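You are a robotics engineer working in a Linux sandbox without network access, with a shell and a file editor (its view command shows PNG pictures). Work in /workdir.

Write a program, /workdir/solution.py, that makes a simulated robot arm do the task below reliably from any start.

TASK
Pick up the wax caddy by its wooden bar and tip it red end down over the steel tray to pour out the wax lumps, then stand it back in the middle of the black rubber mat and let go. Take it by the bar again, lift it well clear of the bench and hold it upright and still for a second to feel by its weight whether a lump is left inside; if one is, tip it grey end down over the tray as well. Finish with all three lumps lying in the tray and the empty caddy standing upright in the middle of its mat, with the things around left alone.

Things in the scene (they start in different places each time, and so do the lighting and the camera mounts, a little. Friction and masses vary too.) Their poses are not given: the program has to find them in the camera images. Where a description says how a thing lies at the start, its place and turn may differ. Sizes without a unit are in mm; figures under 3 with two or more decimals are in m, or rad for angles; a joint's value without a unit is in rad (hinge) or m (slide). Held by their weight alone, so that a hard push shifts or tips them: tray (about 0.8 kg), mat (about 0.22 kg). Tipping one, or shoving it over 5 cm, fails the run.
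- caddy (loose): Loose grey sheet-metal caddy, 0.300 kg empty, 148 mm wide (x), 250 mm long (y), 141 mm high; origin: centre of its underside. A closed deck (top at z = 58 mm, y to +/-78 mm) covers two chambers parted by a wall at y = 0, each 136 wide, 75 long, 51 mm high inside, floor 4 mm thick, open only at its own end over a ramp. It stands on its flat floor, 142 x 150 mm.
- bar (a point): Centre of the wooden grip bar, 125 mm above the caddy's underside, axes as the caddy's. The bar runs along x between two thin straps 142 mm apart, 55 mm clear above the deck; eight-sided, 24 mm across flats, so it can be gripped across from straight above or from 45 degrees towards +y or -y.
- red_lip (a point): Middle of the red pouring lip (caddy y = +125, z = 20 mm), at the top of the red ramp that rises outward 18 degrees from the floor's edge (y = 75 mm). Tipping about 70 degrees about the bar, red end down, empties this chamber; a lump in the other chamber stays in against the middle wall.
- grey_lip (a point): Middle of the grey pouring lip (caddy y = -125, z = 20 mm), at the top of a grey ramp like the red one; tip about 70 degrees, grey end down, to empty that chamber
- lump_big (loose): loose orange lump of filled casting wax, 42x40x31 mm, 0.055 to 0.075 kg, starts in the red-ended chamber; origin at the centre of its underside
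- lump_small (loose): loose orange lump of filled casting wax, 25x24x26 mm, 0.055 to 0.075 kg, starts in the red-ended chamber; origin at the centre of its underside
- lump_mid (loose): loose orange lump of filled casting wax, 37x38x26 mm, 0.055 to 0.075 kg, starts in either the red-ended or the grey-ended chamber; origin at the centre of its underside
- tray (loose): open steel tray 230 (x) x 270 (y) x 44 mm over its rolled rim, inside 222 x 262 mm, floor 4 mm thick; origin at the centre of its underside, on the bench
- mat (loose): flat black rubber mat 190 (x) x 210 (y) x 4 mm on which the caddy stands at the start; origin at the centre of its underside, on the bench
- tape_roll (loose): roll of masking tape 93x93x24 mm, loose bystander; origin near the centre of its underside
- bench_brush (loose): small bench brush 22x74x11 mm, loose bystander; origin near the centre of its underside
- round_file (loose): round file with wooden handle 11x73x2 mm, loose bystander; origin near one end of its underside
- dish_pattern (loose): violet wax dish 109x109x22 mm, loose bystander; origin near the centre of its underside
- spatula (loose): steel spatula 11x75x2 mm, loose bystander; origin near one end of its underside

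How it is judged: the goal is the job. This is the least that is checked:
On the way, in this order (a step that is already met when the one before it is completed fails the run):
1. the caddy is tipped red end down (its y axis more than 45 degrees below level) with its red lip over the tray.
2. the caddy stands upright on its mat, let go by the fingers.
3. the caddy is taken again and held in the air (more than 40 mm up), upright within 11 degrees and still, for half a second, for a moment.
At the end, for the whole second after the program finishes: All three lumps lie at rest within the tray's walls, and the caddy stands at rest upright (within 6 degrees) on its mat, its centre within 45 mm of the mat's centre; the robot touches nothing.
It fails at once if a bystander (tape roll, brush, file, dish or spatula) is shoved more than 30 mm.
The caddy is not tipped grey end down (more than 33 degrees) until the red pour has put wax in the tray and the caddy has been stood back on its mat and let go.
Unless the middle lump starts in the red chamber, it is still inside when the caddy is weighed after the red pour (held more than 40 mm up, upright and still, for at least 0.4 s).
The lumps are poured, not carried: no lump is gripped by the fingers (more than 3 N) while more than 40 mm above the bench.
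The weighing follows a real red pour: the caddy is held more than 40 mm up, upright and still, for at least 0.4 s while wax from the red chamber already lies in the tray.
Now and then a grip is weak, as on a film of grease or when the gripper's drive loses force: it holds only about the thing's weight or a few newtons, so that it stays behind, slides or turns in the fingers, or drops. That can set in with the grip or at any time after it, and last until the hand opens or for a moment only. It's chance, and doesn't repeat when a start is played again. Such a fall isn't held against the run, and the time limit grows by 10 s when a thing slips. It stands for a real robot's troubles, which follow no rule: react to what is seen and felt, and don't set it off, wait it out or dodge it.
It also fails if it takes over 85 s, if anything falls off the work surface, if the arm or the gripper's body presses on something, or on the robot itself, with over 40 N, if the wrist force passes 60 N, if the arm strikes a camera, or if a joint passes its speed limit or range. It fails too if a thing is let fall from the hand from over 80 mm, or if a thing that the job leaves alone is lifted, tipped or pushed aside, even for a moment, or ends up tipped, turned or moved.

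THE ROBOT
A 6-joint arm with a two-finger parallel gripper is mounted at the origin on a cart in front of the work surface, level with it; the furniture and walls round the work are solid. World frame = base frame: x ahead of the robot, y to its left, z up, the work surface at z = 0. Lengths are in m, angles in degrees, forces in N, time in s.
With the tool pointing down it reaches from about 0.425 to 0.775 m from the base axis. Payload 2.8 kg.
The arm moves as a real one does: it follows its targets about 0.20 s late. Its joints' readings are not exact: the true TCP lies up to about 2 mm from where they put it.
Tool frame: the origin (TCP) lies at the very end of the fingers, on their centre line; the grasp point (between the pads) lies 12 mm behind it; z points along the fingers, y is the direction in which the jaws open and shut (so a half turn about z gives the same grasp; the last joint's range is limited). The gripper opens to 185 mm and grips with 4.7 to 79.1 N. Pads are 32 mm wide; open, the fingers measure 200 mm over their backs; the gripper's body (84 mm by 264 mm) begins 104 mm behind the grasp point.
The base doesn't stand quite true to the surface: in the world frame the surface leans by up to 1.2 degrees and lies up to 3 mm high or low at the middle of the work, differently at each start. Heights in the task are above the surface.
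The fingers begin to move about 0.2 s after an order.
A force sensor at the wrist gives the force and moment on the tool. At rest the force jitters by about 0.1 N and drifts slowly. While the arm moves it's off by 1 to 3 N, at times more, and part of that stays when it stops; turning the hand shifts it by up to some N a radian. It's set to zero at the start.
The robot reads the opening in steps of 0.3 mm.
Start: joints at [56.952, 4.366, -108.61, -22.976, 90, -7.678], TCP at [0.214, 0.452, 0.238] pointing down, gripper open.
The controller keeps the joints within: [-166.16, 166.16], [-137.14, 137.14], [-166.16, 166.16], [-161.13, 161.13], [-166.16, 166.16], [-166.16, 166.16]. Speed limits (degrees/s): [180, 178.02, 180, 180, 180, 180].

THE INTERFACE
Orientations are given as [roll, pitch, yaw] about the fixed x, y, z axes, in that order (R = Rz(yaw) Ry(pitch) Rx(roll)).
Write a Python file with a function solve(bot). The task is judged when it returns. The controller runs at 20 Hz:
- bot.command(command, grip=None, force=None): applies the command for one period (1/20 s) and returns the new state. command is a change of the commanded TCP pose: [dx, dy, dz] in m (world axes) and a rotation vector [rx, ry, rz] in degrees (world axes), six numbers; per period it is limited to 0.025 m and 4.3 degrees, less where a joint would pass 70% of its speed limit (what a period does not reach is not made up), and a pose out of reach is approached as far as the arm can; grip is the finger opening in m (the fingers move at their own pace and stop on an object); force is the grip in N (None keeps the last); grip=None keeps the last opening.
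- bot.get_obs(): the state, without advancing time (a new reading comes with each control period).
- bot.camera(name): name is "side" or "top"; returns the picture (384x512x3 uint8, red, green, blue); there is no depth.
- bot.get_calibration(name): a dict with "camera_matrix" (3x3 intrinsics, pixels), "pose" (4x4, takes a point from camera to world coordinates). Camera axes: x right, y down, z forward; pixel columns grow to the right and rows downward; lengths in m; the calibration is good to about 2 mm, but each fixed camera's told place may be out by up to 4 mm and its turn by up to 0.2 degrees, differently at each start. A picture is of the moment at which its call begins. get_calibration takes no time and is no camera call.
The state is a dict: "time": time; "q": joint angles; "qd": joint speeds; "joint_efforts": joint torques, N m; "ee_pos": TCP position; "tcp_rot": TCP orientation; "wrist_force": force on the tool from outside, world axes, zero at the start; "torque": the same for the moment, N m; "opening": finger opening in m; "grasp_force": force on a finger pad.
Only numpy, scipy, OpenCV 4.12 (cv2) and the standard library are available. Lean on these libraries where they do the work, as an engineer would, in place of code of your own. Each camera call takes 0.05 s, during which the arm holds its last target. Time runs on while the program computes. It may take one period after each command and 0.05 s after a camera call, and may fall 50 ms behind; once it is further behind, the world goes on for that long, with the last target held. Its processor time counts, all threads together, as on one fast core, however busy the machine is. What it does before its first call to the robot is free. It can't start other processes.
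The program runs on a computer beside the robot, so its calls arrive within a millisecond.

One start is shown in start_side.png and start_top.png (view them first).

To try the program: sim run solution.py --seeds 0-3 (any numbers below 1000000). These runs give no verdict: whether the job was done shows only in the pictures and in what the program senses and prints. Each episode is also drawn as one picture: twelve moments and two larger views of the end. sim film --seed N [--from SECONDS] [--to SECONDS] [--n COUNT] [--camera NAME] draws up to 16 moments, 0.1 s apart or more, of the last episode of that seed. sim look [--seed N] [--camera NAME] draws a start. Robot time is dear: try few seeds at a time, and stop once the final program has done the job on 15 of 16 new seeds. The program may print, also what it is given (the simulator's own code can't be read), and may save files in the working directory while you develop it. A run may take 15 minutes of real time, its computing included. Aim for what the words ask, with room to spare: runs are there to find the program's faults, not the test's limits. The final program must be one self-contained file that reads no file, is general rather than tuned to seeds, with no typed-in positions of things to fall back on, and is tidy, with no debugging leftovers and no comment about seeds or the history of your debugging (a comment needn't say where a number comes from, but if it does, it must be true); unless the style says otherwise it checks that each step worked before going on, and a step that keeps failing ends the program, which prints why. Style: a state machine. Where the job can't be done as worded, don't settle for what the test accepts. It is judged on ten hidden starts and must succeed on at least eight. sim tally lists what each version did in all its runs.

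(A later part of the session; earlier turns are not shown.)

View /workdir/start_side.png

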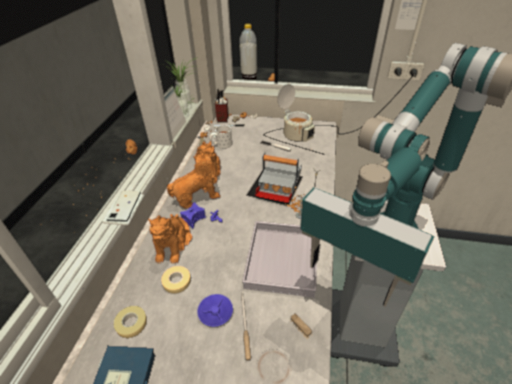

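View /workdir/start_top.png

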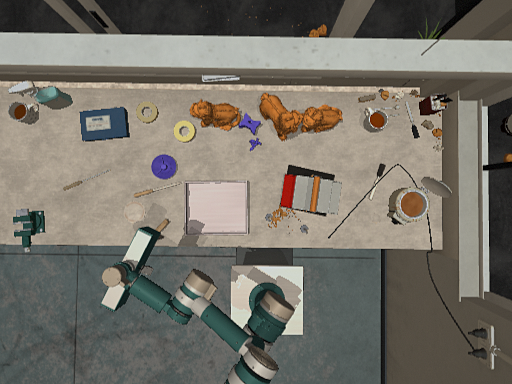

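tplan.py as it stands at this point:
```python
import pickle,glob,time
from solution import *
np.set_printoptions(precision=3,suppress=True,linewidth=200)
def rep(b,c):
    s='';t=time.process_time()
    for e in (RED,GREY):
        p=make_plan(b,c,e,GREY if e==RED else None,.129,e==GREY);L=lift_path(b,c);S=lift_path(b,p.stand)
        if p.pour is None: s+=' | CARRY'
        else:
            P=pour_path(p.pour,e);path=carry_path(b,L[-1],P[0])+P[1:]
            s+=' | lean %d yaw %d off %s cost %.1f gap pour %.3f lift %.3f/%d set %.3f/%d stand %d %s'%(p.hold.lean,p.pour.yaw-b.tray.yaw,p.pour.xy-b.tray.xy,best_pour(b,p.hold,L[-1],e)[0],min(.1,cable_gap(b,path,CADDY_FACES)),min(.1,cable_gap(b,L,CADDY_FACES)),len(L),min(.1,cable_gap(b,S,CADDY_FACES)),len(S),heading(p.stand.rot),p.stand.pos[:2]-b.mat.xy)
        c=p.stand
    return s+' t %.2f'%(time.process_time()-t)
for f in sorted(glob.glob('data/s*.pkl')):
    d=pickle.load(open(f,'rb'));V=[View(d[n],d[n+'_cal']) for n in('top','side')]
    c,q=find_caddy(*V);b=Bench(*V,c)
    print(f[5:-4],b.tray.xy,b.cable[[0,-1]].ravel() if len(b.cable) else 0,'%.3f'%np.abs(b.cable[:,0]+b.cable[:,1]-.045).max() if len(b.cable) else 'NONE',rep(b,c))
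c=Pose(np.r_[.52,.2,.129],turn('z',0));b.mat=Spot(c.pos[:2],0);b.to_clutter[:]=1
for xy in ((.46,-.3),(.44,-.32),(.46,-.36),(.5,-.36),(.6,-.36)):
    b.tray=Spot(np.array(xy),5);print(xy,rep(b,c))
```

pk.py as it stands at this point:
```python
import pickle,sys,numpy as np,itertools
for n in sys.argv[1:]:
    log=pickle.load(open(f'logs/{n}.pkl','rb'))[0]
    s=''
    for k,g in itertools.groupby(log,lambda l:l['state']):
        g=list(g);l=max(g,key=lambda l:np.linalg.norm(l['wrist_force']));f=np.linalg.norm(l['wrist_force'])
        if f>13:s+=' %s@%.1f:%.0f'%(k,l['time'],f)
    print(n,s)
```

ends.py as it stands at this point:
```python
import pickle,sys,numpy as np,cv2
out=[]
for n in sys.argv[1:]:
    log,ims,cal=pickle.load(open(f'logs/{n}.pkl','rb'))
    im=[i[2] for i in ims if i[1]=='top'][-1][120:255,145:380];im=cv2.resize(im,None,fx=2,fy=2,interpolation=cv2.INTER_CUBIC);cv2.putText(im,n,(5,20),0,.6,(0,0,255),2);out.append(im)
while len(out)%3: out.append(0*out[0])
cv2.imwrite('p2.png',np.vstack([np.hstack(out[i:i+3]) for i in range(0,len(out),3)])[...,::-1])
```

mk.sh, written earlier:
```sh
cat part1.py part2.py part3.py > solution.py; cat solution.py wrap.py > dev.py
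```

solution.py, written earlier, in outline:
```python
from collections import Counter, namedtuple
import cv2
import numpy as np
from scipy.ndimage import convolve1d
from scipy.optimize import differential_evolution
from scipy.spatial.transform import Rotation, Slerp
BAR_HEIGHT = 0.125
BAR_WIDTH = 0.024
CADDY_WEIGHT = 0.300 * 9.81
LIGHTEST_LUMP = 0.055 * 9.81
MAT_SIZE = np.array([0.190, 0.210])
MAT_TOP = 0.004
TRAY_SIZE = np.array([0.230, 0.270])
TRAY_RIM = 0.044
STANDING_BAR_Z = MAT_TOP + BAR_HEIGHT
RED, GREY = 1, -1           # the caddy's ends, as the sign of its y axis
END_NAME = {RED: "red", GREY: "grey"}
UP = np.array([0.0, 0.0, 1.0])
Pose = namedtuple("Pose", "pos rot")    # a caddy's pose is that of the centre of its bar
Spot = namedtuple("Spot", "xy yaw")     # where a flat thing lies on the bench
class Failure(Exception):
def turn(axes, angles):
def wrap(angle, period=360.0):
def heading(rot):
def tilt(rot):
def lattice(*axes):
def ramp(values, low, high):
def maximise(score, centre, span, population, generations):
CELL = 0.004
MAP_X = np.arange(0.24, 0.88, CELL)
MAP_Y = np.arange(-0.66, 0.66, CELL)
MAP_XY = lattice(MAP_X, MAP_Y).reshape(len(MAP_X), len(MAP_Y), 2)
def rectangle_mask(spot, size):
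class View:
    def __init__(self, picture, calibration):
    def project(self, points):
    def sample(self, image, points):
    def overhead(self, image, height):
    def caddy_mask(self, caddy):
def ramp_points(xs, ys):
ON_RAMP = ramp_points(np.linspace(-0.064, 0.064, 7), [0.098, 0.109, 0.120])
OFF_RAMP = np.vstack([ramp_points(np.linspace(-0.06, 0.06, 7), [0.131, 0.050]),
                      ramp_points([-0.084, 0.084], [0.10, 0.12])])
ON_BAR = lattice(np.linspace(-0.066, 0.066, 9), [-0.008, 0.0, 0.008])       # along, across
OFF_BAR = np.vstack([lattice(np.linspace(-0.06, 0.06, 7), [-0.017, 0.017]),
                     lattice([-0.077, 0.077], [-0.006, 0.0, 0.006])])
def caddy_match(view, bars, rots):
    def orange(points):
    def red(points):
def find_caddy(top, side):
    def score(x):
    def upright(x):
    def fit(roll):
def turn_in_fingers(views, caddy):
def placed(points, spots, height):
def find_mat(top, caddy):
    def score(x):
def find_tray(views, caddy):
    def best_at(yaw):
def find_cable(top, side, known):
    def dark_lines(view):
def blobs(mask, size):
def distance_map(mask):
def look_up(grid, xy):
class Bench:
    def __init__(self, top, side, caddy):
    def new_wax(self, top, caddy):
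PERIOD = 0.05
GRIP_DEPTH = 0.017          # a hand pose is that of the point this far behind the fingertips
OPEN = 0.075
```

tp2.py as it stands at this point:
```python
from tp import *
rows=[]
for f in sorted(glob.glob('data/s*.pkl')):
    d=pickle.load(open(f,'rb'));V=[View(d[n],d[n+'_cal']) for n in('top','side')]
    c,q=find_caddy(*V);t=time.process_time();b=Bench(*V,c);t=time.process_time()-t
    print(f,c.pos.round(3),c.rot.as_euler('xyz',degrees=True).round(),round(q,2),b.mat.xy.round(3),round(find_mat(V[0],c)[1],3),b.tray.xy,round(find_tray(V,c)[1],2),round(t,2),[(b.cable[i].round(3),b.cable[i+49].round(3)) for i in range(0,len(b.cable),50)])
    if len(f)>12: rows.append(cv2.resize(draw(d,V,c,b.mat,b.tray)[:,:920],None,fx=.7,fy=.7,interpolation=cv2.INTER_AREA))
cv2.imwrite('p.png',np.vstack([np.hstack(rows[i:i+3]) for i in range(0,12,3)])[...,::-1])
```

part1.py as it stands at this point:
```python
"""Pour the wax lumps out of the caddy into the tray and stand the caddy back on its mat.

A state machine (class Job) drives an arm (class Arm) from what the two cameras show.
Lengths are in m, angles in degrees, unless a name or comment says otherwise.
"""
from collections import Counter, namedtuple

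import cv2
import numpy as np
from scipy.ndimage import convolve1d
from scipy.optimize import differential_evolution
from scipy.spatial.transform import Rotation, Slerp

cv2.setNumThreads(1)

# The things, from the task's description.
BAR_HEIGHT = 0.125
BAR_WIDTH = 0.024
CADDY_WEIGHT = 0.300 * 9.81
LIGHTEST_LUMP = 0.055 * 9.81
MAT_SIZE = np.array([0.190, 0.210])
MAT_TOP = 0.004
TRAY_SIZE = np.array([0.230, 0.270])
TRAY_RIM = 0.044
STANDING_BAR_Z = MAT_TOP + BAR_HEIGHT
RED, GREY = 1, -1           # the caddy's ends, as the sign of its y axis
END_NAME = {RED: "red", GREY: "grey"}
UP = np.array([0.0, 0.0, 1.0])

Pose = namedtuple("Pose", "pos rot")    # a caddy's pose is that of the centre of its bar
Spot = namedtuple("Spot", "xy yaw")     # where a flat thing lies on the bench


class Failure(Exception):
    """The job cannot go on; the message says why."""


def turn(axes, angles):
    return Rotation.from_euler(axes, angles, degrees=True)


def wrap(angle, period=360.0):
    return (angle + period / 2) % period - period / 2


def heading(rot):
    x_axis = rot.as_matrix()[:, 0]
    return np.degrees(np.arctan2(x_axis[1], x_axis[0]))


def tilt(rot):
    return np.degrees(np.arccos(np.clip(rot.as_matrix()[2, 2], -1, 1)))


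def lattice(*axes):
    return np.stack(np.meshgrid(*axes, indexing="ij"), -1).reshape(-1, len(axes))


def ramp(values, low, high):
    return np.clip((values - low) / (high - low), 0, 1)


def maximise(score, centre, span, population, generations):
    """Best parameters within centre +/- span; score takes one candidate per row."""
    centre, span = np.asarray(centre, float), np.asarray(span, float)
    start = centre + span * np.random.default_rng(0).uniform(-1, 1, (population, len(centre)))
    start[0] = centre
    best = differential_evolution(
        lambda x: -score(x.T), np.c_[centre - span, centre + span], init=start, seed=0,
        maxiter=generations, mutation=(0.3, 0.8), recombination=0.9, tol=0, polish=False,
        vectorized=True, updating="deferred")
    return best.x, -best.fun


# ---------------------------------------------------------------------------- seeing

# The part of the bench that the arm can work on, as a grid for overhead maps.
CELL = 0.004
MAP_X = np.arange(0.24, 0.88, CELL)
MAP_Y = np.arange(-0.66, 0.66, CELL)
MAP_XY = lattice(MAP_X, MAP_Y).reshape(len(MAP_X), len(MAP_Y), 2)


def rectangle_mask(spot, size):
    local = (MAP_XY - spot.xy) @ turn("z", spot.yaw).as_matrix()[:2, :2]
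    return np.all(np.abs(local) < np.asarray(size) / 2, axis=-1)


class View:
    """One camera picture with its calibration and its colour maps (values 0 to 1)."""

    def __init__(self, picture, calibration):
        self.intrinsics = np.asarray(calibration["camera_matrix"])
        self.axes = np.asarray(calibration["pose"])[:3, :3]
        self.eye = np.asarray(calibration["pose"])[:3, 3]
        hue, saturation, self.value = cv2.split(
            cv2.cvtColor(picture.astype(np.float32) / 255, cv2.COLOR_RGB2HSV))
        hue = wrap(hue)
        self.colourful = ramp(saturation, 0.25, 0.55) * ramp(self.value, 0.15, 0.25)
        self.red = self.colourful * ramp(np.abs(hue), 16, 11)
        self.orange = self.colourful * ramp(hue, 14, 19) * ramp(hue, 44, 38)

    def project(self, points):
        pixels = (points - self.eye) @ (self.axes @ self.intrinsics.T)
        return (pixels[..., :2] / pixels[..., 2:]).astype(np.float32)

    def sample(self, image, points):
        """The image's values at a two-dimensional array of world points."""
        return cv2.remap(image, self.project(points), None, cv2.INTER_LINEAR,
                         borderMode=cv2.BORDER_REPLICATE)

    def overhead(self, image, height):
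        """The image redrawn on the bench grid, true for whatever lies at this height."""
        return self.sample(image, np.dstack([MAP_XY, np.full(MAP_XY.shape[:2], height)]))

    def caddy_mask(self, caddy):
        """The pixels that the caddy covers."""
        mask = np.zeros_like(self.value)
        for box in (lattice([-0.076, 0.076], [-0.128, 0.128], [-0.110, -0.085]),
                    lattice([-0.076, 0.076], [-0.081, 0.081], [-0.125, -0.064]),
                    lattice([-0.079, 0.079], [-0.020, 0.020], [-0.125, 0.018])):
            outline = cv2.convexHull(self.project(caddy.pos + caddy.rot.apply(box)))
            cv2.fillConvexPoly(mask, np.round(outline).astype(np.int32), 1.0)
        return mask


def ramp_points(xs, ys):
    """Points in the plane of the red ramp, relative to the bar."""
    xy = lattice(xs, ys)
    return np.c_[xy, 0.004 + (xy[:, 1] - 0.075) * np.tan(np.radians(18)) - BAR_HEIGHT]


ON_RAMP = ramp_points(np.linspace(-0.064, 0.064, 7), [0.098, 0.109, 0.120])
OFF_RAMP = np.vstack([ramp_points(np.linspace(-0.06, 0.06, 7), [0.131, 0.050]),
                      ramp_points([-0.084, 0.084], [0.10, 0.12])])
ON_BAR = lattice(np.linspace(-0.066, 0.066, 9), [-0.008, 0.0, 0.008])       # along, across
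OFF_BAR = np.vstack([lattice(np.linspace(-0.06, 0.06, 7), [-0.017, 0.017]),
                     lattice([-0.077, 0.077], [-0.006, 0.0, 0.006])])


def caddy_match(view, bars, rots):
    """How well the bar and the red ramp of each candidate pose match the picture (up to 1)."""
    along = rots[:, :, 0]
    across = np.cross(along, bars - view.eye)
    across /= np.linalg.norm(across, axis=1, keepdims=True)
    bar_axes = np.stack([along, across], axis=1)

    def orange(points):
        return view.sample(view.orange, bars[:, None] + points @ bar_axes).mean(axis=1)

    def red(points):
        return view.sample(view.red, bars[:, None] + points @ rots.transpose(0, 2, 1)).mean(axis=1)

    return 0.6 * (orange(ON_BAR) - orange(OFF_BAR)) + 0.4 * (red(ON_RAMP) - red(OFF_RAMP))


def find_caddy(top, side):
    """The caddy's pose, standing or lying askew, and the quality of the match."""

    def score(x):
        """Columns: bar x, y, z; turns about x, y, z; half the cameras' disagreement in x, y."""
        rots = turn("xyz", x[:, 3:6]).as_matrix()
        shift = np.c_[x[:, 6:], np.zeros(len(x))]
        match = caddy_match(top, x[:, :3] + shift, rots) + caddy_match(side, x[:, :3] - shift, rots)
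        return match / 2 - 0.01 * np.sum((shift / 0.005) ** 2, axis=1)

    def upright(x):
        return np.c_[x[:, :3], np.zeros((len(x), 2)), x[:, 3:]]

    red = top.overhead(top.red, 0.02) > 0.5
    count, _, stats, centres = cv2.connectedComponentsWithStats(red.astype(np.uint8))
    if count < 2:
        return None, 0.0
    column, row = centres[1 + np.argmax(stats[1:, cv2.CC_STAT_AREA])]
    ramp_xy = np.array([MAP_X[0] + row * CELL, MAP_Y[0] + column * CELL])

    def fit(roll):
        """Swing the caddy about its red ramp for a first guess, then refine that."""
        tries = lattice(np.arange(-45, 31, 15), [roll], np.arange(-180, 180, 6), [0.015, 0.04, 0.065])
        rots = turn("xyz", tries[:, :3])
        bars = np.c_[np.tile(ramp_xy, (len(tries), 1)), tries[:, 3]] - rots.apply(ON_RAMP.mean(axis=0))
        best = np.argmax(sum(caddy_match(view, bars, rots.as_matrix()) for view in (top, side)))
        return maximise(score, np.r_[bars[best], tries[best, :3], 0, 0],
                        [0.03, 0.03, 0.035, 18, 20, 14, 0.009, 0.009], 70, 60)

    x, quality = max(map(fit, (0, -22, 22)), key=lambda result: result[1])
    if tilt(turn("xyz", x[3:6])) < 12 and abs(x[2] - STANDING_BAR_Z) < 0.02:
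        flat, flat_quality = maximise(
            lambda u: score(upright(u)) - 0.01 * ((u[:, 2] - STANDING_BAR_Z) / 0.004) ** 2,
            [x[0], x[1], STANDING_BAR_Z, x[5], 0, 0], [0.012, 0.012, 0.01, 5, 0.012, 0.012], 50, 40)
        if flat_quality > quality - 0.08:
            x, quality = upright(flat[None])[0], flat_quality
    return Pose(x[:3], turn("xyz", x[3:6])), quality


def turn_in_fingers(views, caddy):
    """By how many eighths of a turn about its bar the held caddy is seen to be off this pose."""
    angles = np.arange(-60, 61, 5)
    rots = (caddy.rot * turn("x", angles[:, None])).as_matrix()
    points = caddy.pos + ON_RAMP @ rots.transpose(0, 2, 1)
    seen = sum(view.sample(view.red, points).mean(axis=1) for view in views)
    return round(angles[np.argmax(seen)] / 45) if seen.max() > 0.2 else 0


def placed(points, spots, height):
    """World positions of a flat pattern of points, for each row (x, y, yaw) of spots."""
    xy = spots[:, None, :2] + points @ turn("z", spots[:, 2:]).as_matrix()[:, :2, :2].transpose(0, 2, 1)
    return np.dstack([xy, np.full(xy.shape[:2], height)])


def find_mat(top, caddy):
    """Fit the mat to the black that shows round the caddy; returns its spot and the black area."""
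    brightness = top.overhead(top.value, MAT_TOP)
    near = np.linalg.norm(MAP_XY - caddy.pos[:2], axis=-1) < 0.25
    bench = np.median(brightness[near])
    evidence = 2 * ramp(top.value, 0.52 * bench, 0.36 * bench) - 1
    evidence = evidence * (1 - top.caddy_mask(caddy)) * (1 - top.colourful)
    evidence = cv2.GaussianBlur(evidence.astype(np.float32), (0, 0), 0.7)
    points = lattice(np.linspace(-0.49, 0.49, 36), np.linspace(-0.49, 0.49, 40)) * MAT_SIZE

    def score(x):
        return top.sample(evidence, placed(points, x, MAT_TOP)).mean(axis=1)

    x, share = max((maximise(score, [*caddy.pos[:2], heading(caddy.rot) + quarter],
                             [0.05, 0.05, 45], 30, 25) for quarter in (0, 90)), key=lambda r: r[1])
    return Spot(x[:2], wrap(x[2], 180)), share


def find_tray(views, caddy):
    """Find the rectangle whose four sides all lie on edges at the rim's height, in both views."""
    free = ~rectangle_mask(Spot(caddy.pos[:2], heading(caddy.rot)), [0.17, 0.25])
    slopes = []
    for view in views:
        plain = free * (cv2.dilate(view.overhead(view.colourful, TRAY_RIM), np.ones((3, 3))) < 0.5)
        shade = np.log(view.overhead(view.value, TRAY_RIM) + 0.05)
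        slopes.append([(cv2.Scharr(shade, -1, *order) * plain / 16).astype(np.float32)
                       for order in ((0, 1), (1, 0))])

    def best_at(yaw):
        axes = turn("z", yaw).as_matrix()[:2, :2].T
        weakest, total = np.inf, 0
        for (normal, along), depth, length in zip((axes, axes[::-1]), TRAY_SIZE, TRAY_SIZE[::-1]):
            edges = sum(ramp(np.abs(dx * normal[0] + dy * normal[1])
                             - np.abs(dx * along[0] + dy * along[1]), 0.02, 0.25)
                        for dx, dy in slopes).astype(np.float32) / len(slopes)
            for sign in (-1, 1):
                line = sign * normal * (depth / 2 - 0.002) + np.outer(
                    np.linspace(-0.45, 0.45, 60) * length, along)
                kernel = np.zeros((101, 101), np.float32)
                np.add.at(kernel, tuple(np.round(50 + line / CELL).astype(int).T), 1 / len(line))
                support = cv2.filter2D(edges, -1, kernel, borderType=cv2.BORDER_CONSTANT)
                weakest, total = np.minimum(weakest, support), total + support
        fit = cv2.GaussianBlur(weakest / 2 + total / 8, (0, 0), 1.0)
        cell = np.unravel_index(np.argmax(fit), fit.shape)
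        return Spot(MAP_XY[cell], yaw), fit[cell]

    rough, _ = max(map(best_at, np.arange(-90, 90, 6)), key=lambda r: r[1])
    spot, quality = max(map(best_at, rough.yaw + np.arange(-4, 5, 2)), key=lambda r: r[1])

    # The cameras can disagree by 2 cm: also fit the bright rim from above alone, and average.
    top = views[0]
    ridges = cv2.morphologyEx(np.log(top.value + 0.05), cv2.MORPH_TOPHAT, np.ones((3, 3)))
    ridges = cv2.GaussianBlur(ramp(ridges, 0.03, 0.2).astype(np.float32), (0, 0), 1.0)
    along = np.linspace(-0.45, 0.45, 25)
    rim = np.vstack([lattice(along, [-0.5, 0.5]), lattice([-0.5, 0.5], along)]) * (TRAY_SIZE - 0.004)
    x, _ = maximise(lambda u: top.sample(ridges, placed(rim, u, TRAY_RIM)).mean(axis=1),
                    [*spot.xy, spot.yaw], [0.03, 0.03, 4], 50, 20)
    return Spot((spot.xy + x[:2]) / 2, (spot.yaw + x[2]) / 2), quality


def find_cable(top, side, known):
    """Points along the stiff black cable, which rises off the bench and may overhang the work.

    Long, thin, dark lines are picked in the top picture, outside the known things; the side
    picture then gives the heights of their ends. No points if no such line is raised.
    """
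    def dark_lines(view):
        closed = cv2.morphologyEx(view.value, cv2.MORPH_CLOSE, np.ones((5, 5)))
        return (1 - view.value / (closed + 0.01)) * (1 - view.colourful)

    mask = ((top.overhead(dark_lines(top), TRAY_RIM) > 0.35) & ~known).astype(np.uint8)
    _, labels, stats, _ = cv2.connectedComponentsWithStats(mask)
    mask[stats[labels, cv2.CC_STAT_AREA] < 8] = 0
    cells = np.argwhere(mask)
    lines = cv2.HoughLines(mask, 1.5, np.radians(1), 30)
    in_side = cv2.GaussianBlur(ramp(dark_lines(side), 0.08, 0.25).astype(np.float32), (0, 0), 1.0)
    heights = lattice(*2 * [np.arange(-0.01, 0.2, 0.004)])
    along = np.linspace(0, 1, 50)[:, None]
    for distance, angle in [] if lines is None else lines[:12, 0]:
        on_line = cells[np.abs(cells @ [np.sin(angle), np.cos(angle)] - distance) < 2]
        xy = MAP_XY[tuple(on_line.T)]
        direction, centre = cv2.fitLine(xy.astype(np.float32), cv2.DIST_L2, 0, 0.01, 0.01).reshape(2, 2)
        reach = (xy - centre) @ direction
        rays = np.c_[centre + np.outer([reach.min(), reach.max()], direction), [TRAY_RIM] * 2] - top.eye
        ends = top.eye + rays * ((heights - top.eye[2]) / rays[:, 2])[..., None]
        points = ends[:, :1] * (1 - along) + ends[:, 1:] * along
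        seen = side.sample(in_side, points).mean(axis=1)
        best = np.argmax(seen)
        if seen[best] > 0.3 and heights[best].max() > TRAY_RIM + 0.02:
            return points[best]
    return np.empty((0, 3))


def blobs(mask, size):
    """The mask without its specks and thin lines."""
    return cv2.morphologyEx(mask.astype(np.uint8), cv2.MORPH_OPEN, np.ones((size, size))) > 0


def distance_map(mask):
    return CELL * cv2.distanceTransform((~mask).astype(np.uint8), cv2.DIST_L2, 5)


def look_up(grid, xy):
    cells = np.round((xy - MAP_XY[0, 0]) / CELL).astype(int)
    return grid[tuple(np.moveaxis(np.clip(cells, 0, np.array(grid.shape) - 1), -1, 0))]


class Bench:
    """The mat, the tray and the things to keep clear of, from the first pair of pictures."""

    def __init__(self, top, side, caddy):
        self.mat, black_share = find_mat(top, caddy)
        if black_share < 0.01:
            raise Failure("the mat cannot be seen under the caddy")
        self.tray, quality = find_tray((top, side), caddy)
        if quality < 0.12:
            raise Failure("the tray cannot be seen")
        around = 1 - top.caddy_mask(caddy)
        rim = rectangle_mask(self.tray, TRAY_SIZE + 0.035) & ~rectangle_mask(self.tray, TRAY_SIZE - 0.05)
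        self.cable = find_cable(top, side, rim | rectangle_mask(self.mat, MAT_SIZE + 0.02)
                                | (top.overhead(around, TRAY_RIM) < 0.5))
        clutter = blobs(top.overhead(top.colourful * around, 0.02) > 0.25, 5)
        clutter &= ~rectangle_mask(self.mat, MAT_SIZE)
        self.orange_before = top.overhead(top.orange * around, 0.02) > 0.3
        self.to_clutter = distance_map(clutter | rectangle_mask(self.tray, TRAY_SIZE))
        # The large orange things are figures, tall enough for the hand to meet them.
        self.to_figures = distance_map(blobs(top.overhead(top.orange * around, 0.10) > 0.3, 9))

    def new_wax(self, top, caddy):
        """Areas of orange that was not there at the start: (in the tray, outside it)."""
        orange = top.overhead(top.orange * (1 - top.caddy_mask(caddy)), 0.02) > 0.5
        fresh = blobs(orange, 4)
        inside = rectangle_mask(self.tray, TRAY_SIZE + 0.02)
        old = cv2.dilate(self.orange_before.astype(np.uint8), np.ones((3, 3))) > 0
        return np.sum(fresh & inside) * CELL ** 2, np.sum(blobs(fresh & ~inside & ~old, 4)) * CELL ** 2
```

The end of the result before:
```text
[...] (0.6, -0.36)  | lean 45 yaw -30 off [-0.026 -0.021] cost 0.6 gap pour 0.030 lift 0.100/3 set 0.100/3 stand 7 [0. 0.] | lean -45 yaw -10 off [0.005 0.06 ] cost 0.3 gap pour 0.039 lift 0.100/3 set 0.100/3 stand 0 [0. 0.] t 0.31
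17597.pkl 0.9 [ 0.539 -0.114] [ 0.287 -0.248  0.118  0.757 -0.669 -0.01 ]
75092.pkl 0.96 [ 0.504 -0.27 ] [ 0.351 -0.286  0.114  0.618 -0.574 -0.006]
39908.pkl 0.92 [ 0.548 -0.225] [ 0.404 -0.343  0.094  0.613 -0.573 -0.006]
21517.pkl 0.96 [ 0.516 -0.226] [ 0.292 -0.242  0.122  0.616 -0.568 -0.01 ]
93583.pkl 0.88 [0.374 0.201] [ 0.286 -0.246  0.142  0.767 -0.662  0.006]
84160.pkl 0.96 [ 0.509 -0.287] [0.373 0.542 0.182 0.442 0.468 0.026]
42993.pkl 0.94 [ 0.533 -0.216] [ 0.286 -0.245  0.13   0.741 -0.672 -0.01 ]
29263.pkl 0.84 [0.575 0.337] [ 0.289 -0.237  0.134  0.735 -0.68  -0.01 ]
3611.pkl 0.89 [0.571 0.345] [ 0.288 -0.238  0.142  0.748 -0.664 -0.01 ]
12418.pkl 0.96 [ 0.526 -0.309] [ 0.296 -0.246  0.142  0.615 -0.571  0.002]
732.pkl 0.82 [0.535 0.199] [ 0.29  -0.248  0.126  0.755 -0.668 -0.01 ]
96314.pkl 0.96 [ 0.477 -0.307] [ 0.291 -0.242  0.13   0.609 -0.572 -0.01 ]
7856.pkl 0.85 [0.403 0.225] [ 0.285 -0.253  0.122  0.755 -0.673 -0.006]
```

```bash
cd /workdir; cat > ld.py <<'E'
import pickle,glob
from solution import *
np.set_printoptions(precision=3,suppress=True,linewidth=200)
def starts():
    for f in sorted(glob.glob('data/s*.pkl')):
        d=pickle.load(open(f,'rb'));yield f[5:-4],[View(d[n],d[n+'_cal']) for n in('top','side')]
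    for f in sorted(glob.glob('logs/*.pkl')):
        _,ims,cal=pickle.load(open(f,'rb'));yield f[5:-4],[View(i[2],cal[i[1]]) for i in ims[:2]]
E
python3 - <<'E'
from ld import *
o=[]
for n,V in starts():
    if n in('s36359','s90332','s79039','84160','39908','s02'):
        r=[]
        for v in V:
            cl=cv2.morphologyEx(v.value, cv2.MORPH_CLOSE, np.ones((5, 5)));d=(1 - v.value / (cl + 0.01)) * (1 - v.colourful)
            r.append(np.clip(v.overhead(d,.044)[::-1,::-1][:,170:]*400,0,255).astype('u1').repeat(2,0).repeat(2,1))
        o.append(np.vstack(r))
cv2.imwrite('p.png',np.hstack(o))
E
```

View /workdir/p.png

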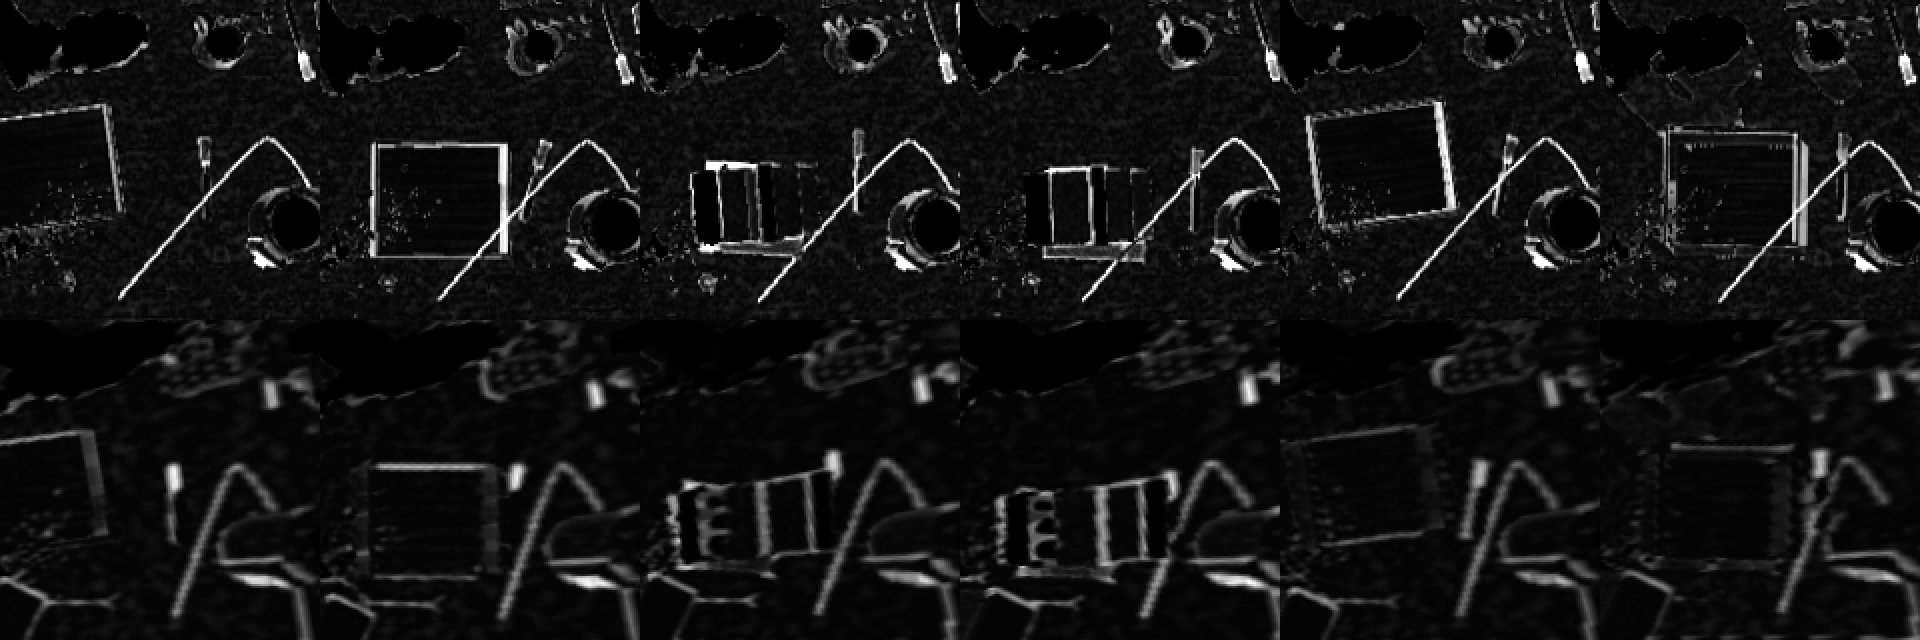

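```bash
cd /workdir; python3 - <<'E'
def sub(s,a,b):
    assert s.count(a)==1,(a,s.count(a)); return s.replace(a,b)
s=open('part1.py').read()
a=s.index("def find_cable");b=s.index("def blobs")
s=s[:a]+'''def find_cable(top, side):
    """Points along the stiff black cable, which rises off the bench and may overhang the work.

    Thin dark lines longer than the tray are picked in the top picture; the side picture then gives
    the heights of their ends. There are no points if no such line is raised.
    """
    def dark_lines(view):
        closed = cv2.morphologyEx(view.value, cv2.MORPH_CLOSE, np.ones((5, 5)))
        return (1 - view.value / (closed + 0.01)) * (1 - view.colourful)

    mask = (top.overhead(dark_lines(top), TRAY_RIM) > 0.35).astype(np.uint8)
    lines = cv2.HoughLines(mask, 1.5, np.radians(1), 45)
    in_side = cv2.GaussianBlur(ramp(dark_lines(side), 0.08, 0.25).astype(np.float32), (0, 0), 1.0)
    heights = lattice(*2 * [np.arange(-0.01, 0.2, 0.004)])
    along = np.linspace(0, 1, 50)[:, None]
    cells = np.argwhere(mask)
    cable, most_seen = np.empty((0, 3)), 0.12
    for distance, angle in [] if lines is None else lines[:40, 0]:
        xy = MAP_XY[tuple(cells[np.abs(cells @ [np.sin(angle), np.cos(angle)] - distance) < 2.5].T)]
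        xy = xy[np.argsort(xy @ [np.cos(angle), -np.sin(angle)])]
        breaks = 1 + np.flatnonzero(np.linalg.norm(np.diff(xy, axis=0), axis=1) > 0.05)
        run = max(np.split(xy, breaks), key=len)
        length = np.linalg.norm(run[-1] - run[0])
        if length < 0.3:
            continue
        direction, centre = cv2.fitLine(run.astype(np.float32), cv2.DIST_L2, 0, 0.01, 0.01).reshape(2, 2)
        tips = centre + np.outer((run[[0, -1]] - centre) @ direction, direction)
        rays = np.c_[tips, [TRAY_RIM, TRAY_RIM]] - top.eye
        ends = top.eye + rays * ((heights - top.eye[2]) / rays[:, 2])[..., None]
        points = ends[:, :1] * (1 - along) + ends[:, 1:] * along
        seen = length * side.sample(in_side, points).mean(axis=1)
        best = np.argmax(seen)
        if seen[best] > most_seen and heights[best].max() > TRAY_RIM + 0.02:
            cable, most_seen = points[best], seen[best]
    return cable


'''+s[b:]
a=s.index("        rim = rectangle_mask(self.tray");b=s.index("        clutter = blobs(")
s=s[:a]+"        self.cable = find_cable(top, side)\n"+s[b:]
open('part1.py','w').write(s)
E
sh mk.sh; python3 - <<'E'
from ld import *
import time
for n,V in starts():
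    t=time.process_time();c=find_cable(*V);print(n,c[[0,-1]].ravel() if len(c) else None,round(time.process_time()-t,2))
E
OMP_NUM_THREADS=1 python3 tplan.py | grep -E "s05|s06|s90332|s79039|s23289|s36359"
```

```text
s00 [ 0.293 -0.241  0.122  0.617 -0.571 -0.01 ] 0.05
s01 [ 0.29  -0.236  0.15   0.626 -0.563  0.006] 0.06
s02 [ 0.292 -0.241  0.134  0.614 -0.568 -0.006] 0.05
s03 [ 0.29  -0.246  0.134  0.609 -0.568  0.006] 0.06
s04 [ 0.29  -0.24   0.142  0.604 -0.565  0.006] 0.05
s05 [ 0.289 -0.245  0.134  0.565 -0.511 -0.01 ] 0.04
s06 [ 0.297 -0.245  0.142  0.614 -0.573  0.002] 0.06
s07 [ 0.294 -0.243  0.134  0.615 -0.564  0.002] 0.06
s13569 [ 0.286 -0.24   0.146  0.603 -0.573  0.01 ] 0.06
s16386 [ 0.293 -0.243  0.146  0.605 -0.566  0.01 ] 0.07
s17624 [ 0.292 -0.241  0.146  0.608 -0.569  0.014] 0.08
s23289 [ 0.293 -0.239  0.146  0.631 -0.572 -0.01 ] 0.04
s36359 [ 0.29  -0.244  0.138  0.607 -0.567  0.002] 0.07
s61334 [ 0.293 -0.24   0.13   0.613 -0.566 -0.006] 0.08
s74962 [ 0.296 -0.242  0.146  0.617 -0.573  0.006] 0.06
s79039 [ 0.286 -0.241  0.134  0.61  -0.57   0.002] 0.05
s85284 [ 0.291 -0.238  0.142  0.611 -0.574 -0.002] 0.07
s88588 [ 0.302 -0.238  0.15   0.615 -0.572 -0.006] 0.07
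s90332 [ 0.285 -0.248  0.134  0.611 -0.58   0.006] 0.05
s92930 [ 0.288 -0.245  0.134  0.605 -0.562  0.002] 0.06
12418 [ 0.297 -0.245  0.142  0.614 -0.573  0.002] 0.06
17597 [ 0.292 -0.241  0.134  0.614 -0.568 -0.006] 0.04
21517 [ 0.293 -0.241  0.122  0.617 -0.571 -0.01 ] 0.05
29263 [ 0.291 -0.235  0.142  0.604 -0.556  0.018] 0.03
3611 [ 0.29  -0.236  0.15   0.626 -0.563  0.006] 0.07
39908 [ 0.295 -0.24   0.138  0.611 -0.564 -0.002] 0.05
42993 [ 0.29  -0.24   0.142  0.604 -0.566  0.002] 0.05
732 [ 0.294 -0.243  0.134  0.615 -0.564  0.002] 0.07
75092 [ 0.298 -0.242  0.134  0.617 -0.57  -0.006] 0.21
7856 [ 0.29  -0.246  0.134  0.609 -0.568  0.006] 0.06
84160 [ 0.285 -0.242  0.138  0.603 -0.567 -0.01 ] 0.05
93583 [ 0.292 -0.238  0.154  0.608 -0.564  0.01 ] 0.07
96314 [ 0.289 -0.245  0.134  0.565 -0.511 -0.01 ] 0.07
s05 [ 0.477 -0.307] [ 0.289 -0.245  0.134  0.565 -0.511 -0.01 ] 0.009  | lean 45 yaw 0 off [ 0.014 -0.008] cost 1.6 gap pour 0.014 lift 0.100/3 set 0.100/3 stand 31 [0. 0.] | lean -45 yaw -9 off [0.02  0.056] cost 0.2 gap pour 0.024 lift 0.100/3 set 0.100/3 stand 31 [0. 0.] t 0.65
s06 [ 0.526 -0.309] [ 0.297 -0.245  0.142  0.614 -0.573  0.002] 0.007  | lean 0 yaw 0 off [0.013 0.017] cost 2.3 gap pour 0.038 lift 0.100/3 set 0.100/3 stand 8 [0. 0.] | lean -45 yaw 0 off [-0.004  0.03 ] cost 0.2 gap pour 0.023 lift 0.100/3 set 0.100/3 stand 8 [0. 0.] t 0.44
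s23289 [0.406 0.249] [ 0.293 -0.239  0.146  0.631 -0.572 -0.01 ] 0.014  | lean 0 yaw 0 off [-0.001 -0.06 ] cost 0.1 gap pour 0.038 lift 0.027/4 set 0.033/4 stand -21 [0. 0.] | lean -45 yaw 10 off [-0.005  0.03 ] cost 0.3 gap pour 0.044 lift 0.033/4 set 0.036/4 stand -28 [0. 0.] t 0.22
s36359 [ 0.481 -0.262] [ 0.29  -0.244  0.138  0.607 -0.567  0.002] 0.004  | lean 45 yaw 0 off [ 0.015 -0.005] cost 0.4 gap pour 0.028 lift 0.100/3 set 0.100/3 stand 3 [0. 0.] | lean -45 yaw -10 off [0.01  0.059] cost 0.2 gap pour 0.034 lift 0.100/3 set 0.100/3 stand -10 [0. 0.] t 0.47
s79039 [0.473 0.233] [ 0.286 -0.241  0.134  0.61  -0.57   0.002] 0.005  | lean 45 yaw 0 off [ 0.001 -0.03 ] cost 0.0 gap pour 0.068 lift 0.017/4 set 0.020/4 stand -9 [0.    0.004] | lean -45 yaw 0 off [-0.001  0.03 ] cost 0.0 gap pour 0.064 lift 0.020/4 set 0.020/4 stand -23 [0.    0.008] t 0.24
s90332 [0.597 0.369] [ 0.285 -0.248  0.134  0.611 -0.58   0.006] 0.014  | lean 0 yaw 29 off [ 0.015 -0.026] cost 2.8 gap pour 0.037 lift 0.015/4 set 0.012/4 stand -1 [0.    0.012] | lean -45 yaw 20 off [-0.024  0.023] cost 0.4 gap pour 0.035 lift 0.012/4 set 0.011/4 stand -15 [0.004 0.016] t 0.98
```

```bash
cd /workdir; sim run dev.py --seeds 5,6,109,130,147 | grep -v drawn; python3 pk.py 96314 12418 90332 23289 79039; python3 ends.py 96314 12418 90332 23289 79039; sim tally | tail -3
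```

View /workdir/p2.png

```text
seed 5: ran (42.97 s, 1.47 s of it while the program computed)
  peaks (forces smoothed over 0.04 s; joint_speed as a share of its limit): {'wrist_N': 9.37, 'joint_speed': 0.48}
  printed:
      0.1 s    caddy [0.488 0.3   0.132] [ 0.  0. 36.] lean 45 flip 0 pour (-10, array([ 0.014, -0.008])) stand 31
      9.0 s  pouring red end down
     22.8 s    touch 0.0005
     24.9 s  after the red pour, -0.09 N over the empty weight
     24.9 s    caddy [0.499 0.29  0.132] [ 0.  0. 31.] lean -45 flip 0 pour (-20, array([0.02 , 0.056])) stand 31
     33.8 s  weighed -0.04 N over the empty weight: it is empty
     37.5 s    touch 0.0012
     41.3 s  done: the empty caddy stands 1 mm from the middle of its mat
    log 96314
seed 6: ran (42.02 s, 1.37 s of it while the program computed)
  peaks (forces smoothed over 0.04 s; joint_speed as a share of its limit): {'wrist_N': 6.68, 'joint_speed': 0.49}
  printed:
      0.1 s    caddy [0.448 0.263 0.13 ] [ 0.  0. -7.] lean 0 flip 0 pour (8, array([0.013, 0.017])) stand 9
      8.9 s  pouring red end down
     22.3 s    touch 0.0015
     24.3 s  after the red pour, -0.11 N over the empty weight
     24.3 s    caddy [0.447 0.262 0.13 ] [0. 0. 9.] lean -45 flip 0 pour (8, array([-0.004,  0.03 ])) stand 9
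     32.6 s  weighed -0.01 N over the empty weight: it is empty
     36.3 s    touch 0.0013
     40.4 s  done: the empty caddy stands 3 mm from the middle of its mat
    log 12418
seed 109: ran (44.75 s, 1.4 s of it while the program computed)
  peaks (forces smoothed over 0.04 s; joint_speed as a share of its limit): {'wrist_N': 18.66, 'joint_speed': 0.48}
  printed:
      0.1 s    caddy [ 0.466 -0.28   0.129] [0. 0. 3.] lean 0 flip 0 pour (30, array([ 0.015, -0.026])) stand -1
     10.3 s  pouring red end down
     23.6 s    touch 0.0013
     25.6 s  after the red pour, +0.07 N over the empty weight
     25.6 s    caddy [ 0.451 -0.29   0.129] [ 0.  0. -1.] lean -45 flip 0 pour (20, array([-0.024,  0.023])) stand -15
     35.0 s  weighed -0.20 N over the empty weight: it is empty
     38.7 s    touch 0.0053
     43.1 s  done: the empty caddy stands 15 mm from the middle of its mat
    log 90332
seed 130: ran (42.52 s, 1.22 s of it while the program computed)
  peaks (forces smoothed over 0.04 s; joint_speed as a share of its limit): {'wrist_N': 9.68, 'joint_speed': 0.48}
  printed:
      0.1 s    caddy [ 0.455 -0.21   0.131] [  0.   0. -25.] lean 0 flip 0 pour (-1, array([-0.001, -0.06 ])) stand -22
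      9.6 s  pouring red end down
     22.0 s    touch -0.0004
     24.0 s  after the red pour, +0.03 N over the empty weight
     24.0 s    caddy [ 0.465 -0.205  0.131] [  0.   0. -22.] lean -45 flip 0 pour (9, array([-0.005,  0.03 ])) stand -29
     32.6 s  weighed +0.03 N over the empty weight: it is empty
     36.2 s    touch 0.0006
     40.8 s  done: the empty caddy stands 3 mm from the middle of its mat
    log 23289
seed 147: ran (44.29 s, 0.89 s of it while the program computed)
  peaks (forces smoothed over 0.04 s; joint_speed as a share of its limit): {'wrist_N': 6.16, 'joint_speed': 0.49}
  printed:
      0.1 s    caddy [ 0.474 -0.258  0.129] [0. 0. 4.] lean 45 flip 0 pour (1, array([ 0.001, -0.03 ])) stand -10
     10.0 s  pouring red end down
     22.6 s    touch -0.0001
     24.7 s  after the red pour, -0.05 N over the empty weight
     24.7 s    caddy [ 0.461 -0.25   0.129] [  0.   0. -10.] lean -45 flip 0 pour (1, array([-0.001,  0.03 ])) stand -24
     34.1 s  weighed -0.01 N over the empty weight: it is empty
     38.0 s    touch 0.0005
     42.6 s  done: the empty caddy stands 8 mm from the middle of its mat
    log 79039
5 run
96314 
12418 
90332  grasp@30.2:18
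23289 
79039 
version 8, grab.py: 12 runs, on seeds 104,106,109-111,119,123,130,132,140-141,147; peak wrist force 0 N, highest fall 0 mm, largest shift of a thing to be left alone 0 mm
version 9, dev.py: 5 runs, on seeds 5-6,109,130,147; peak wrist force 19 N, highest fall 53 mm, largest shift of a thing to be left alone 0 mm
The program as it stands hasn't run.
```

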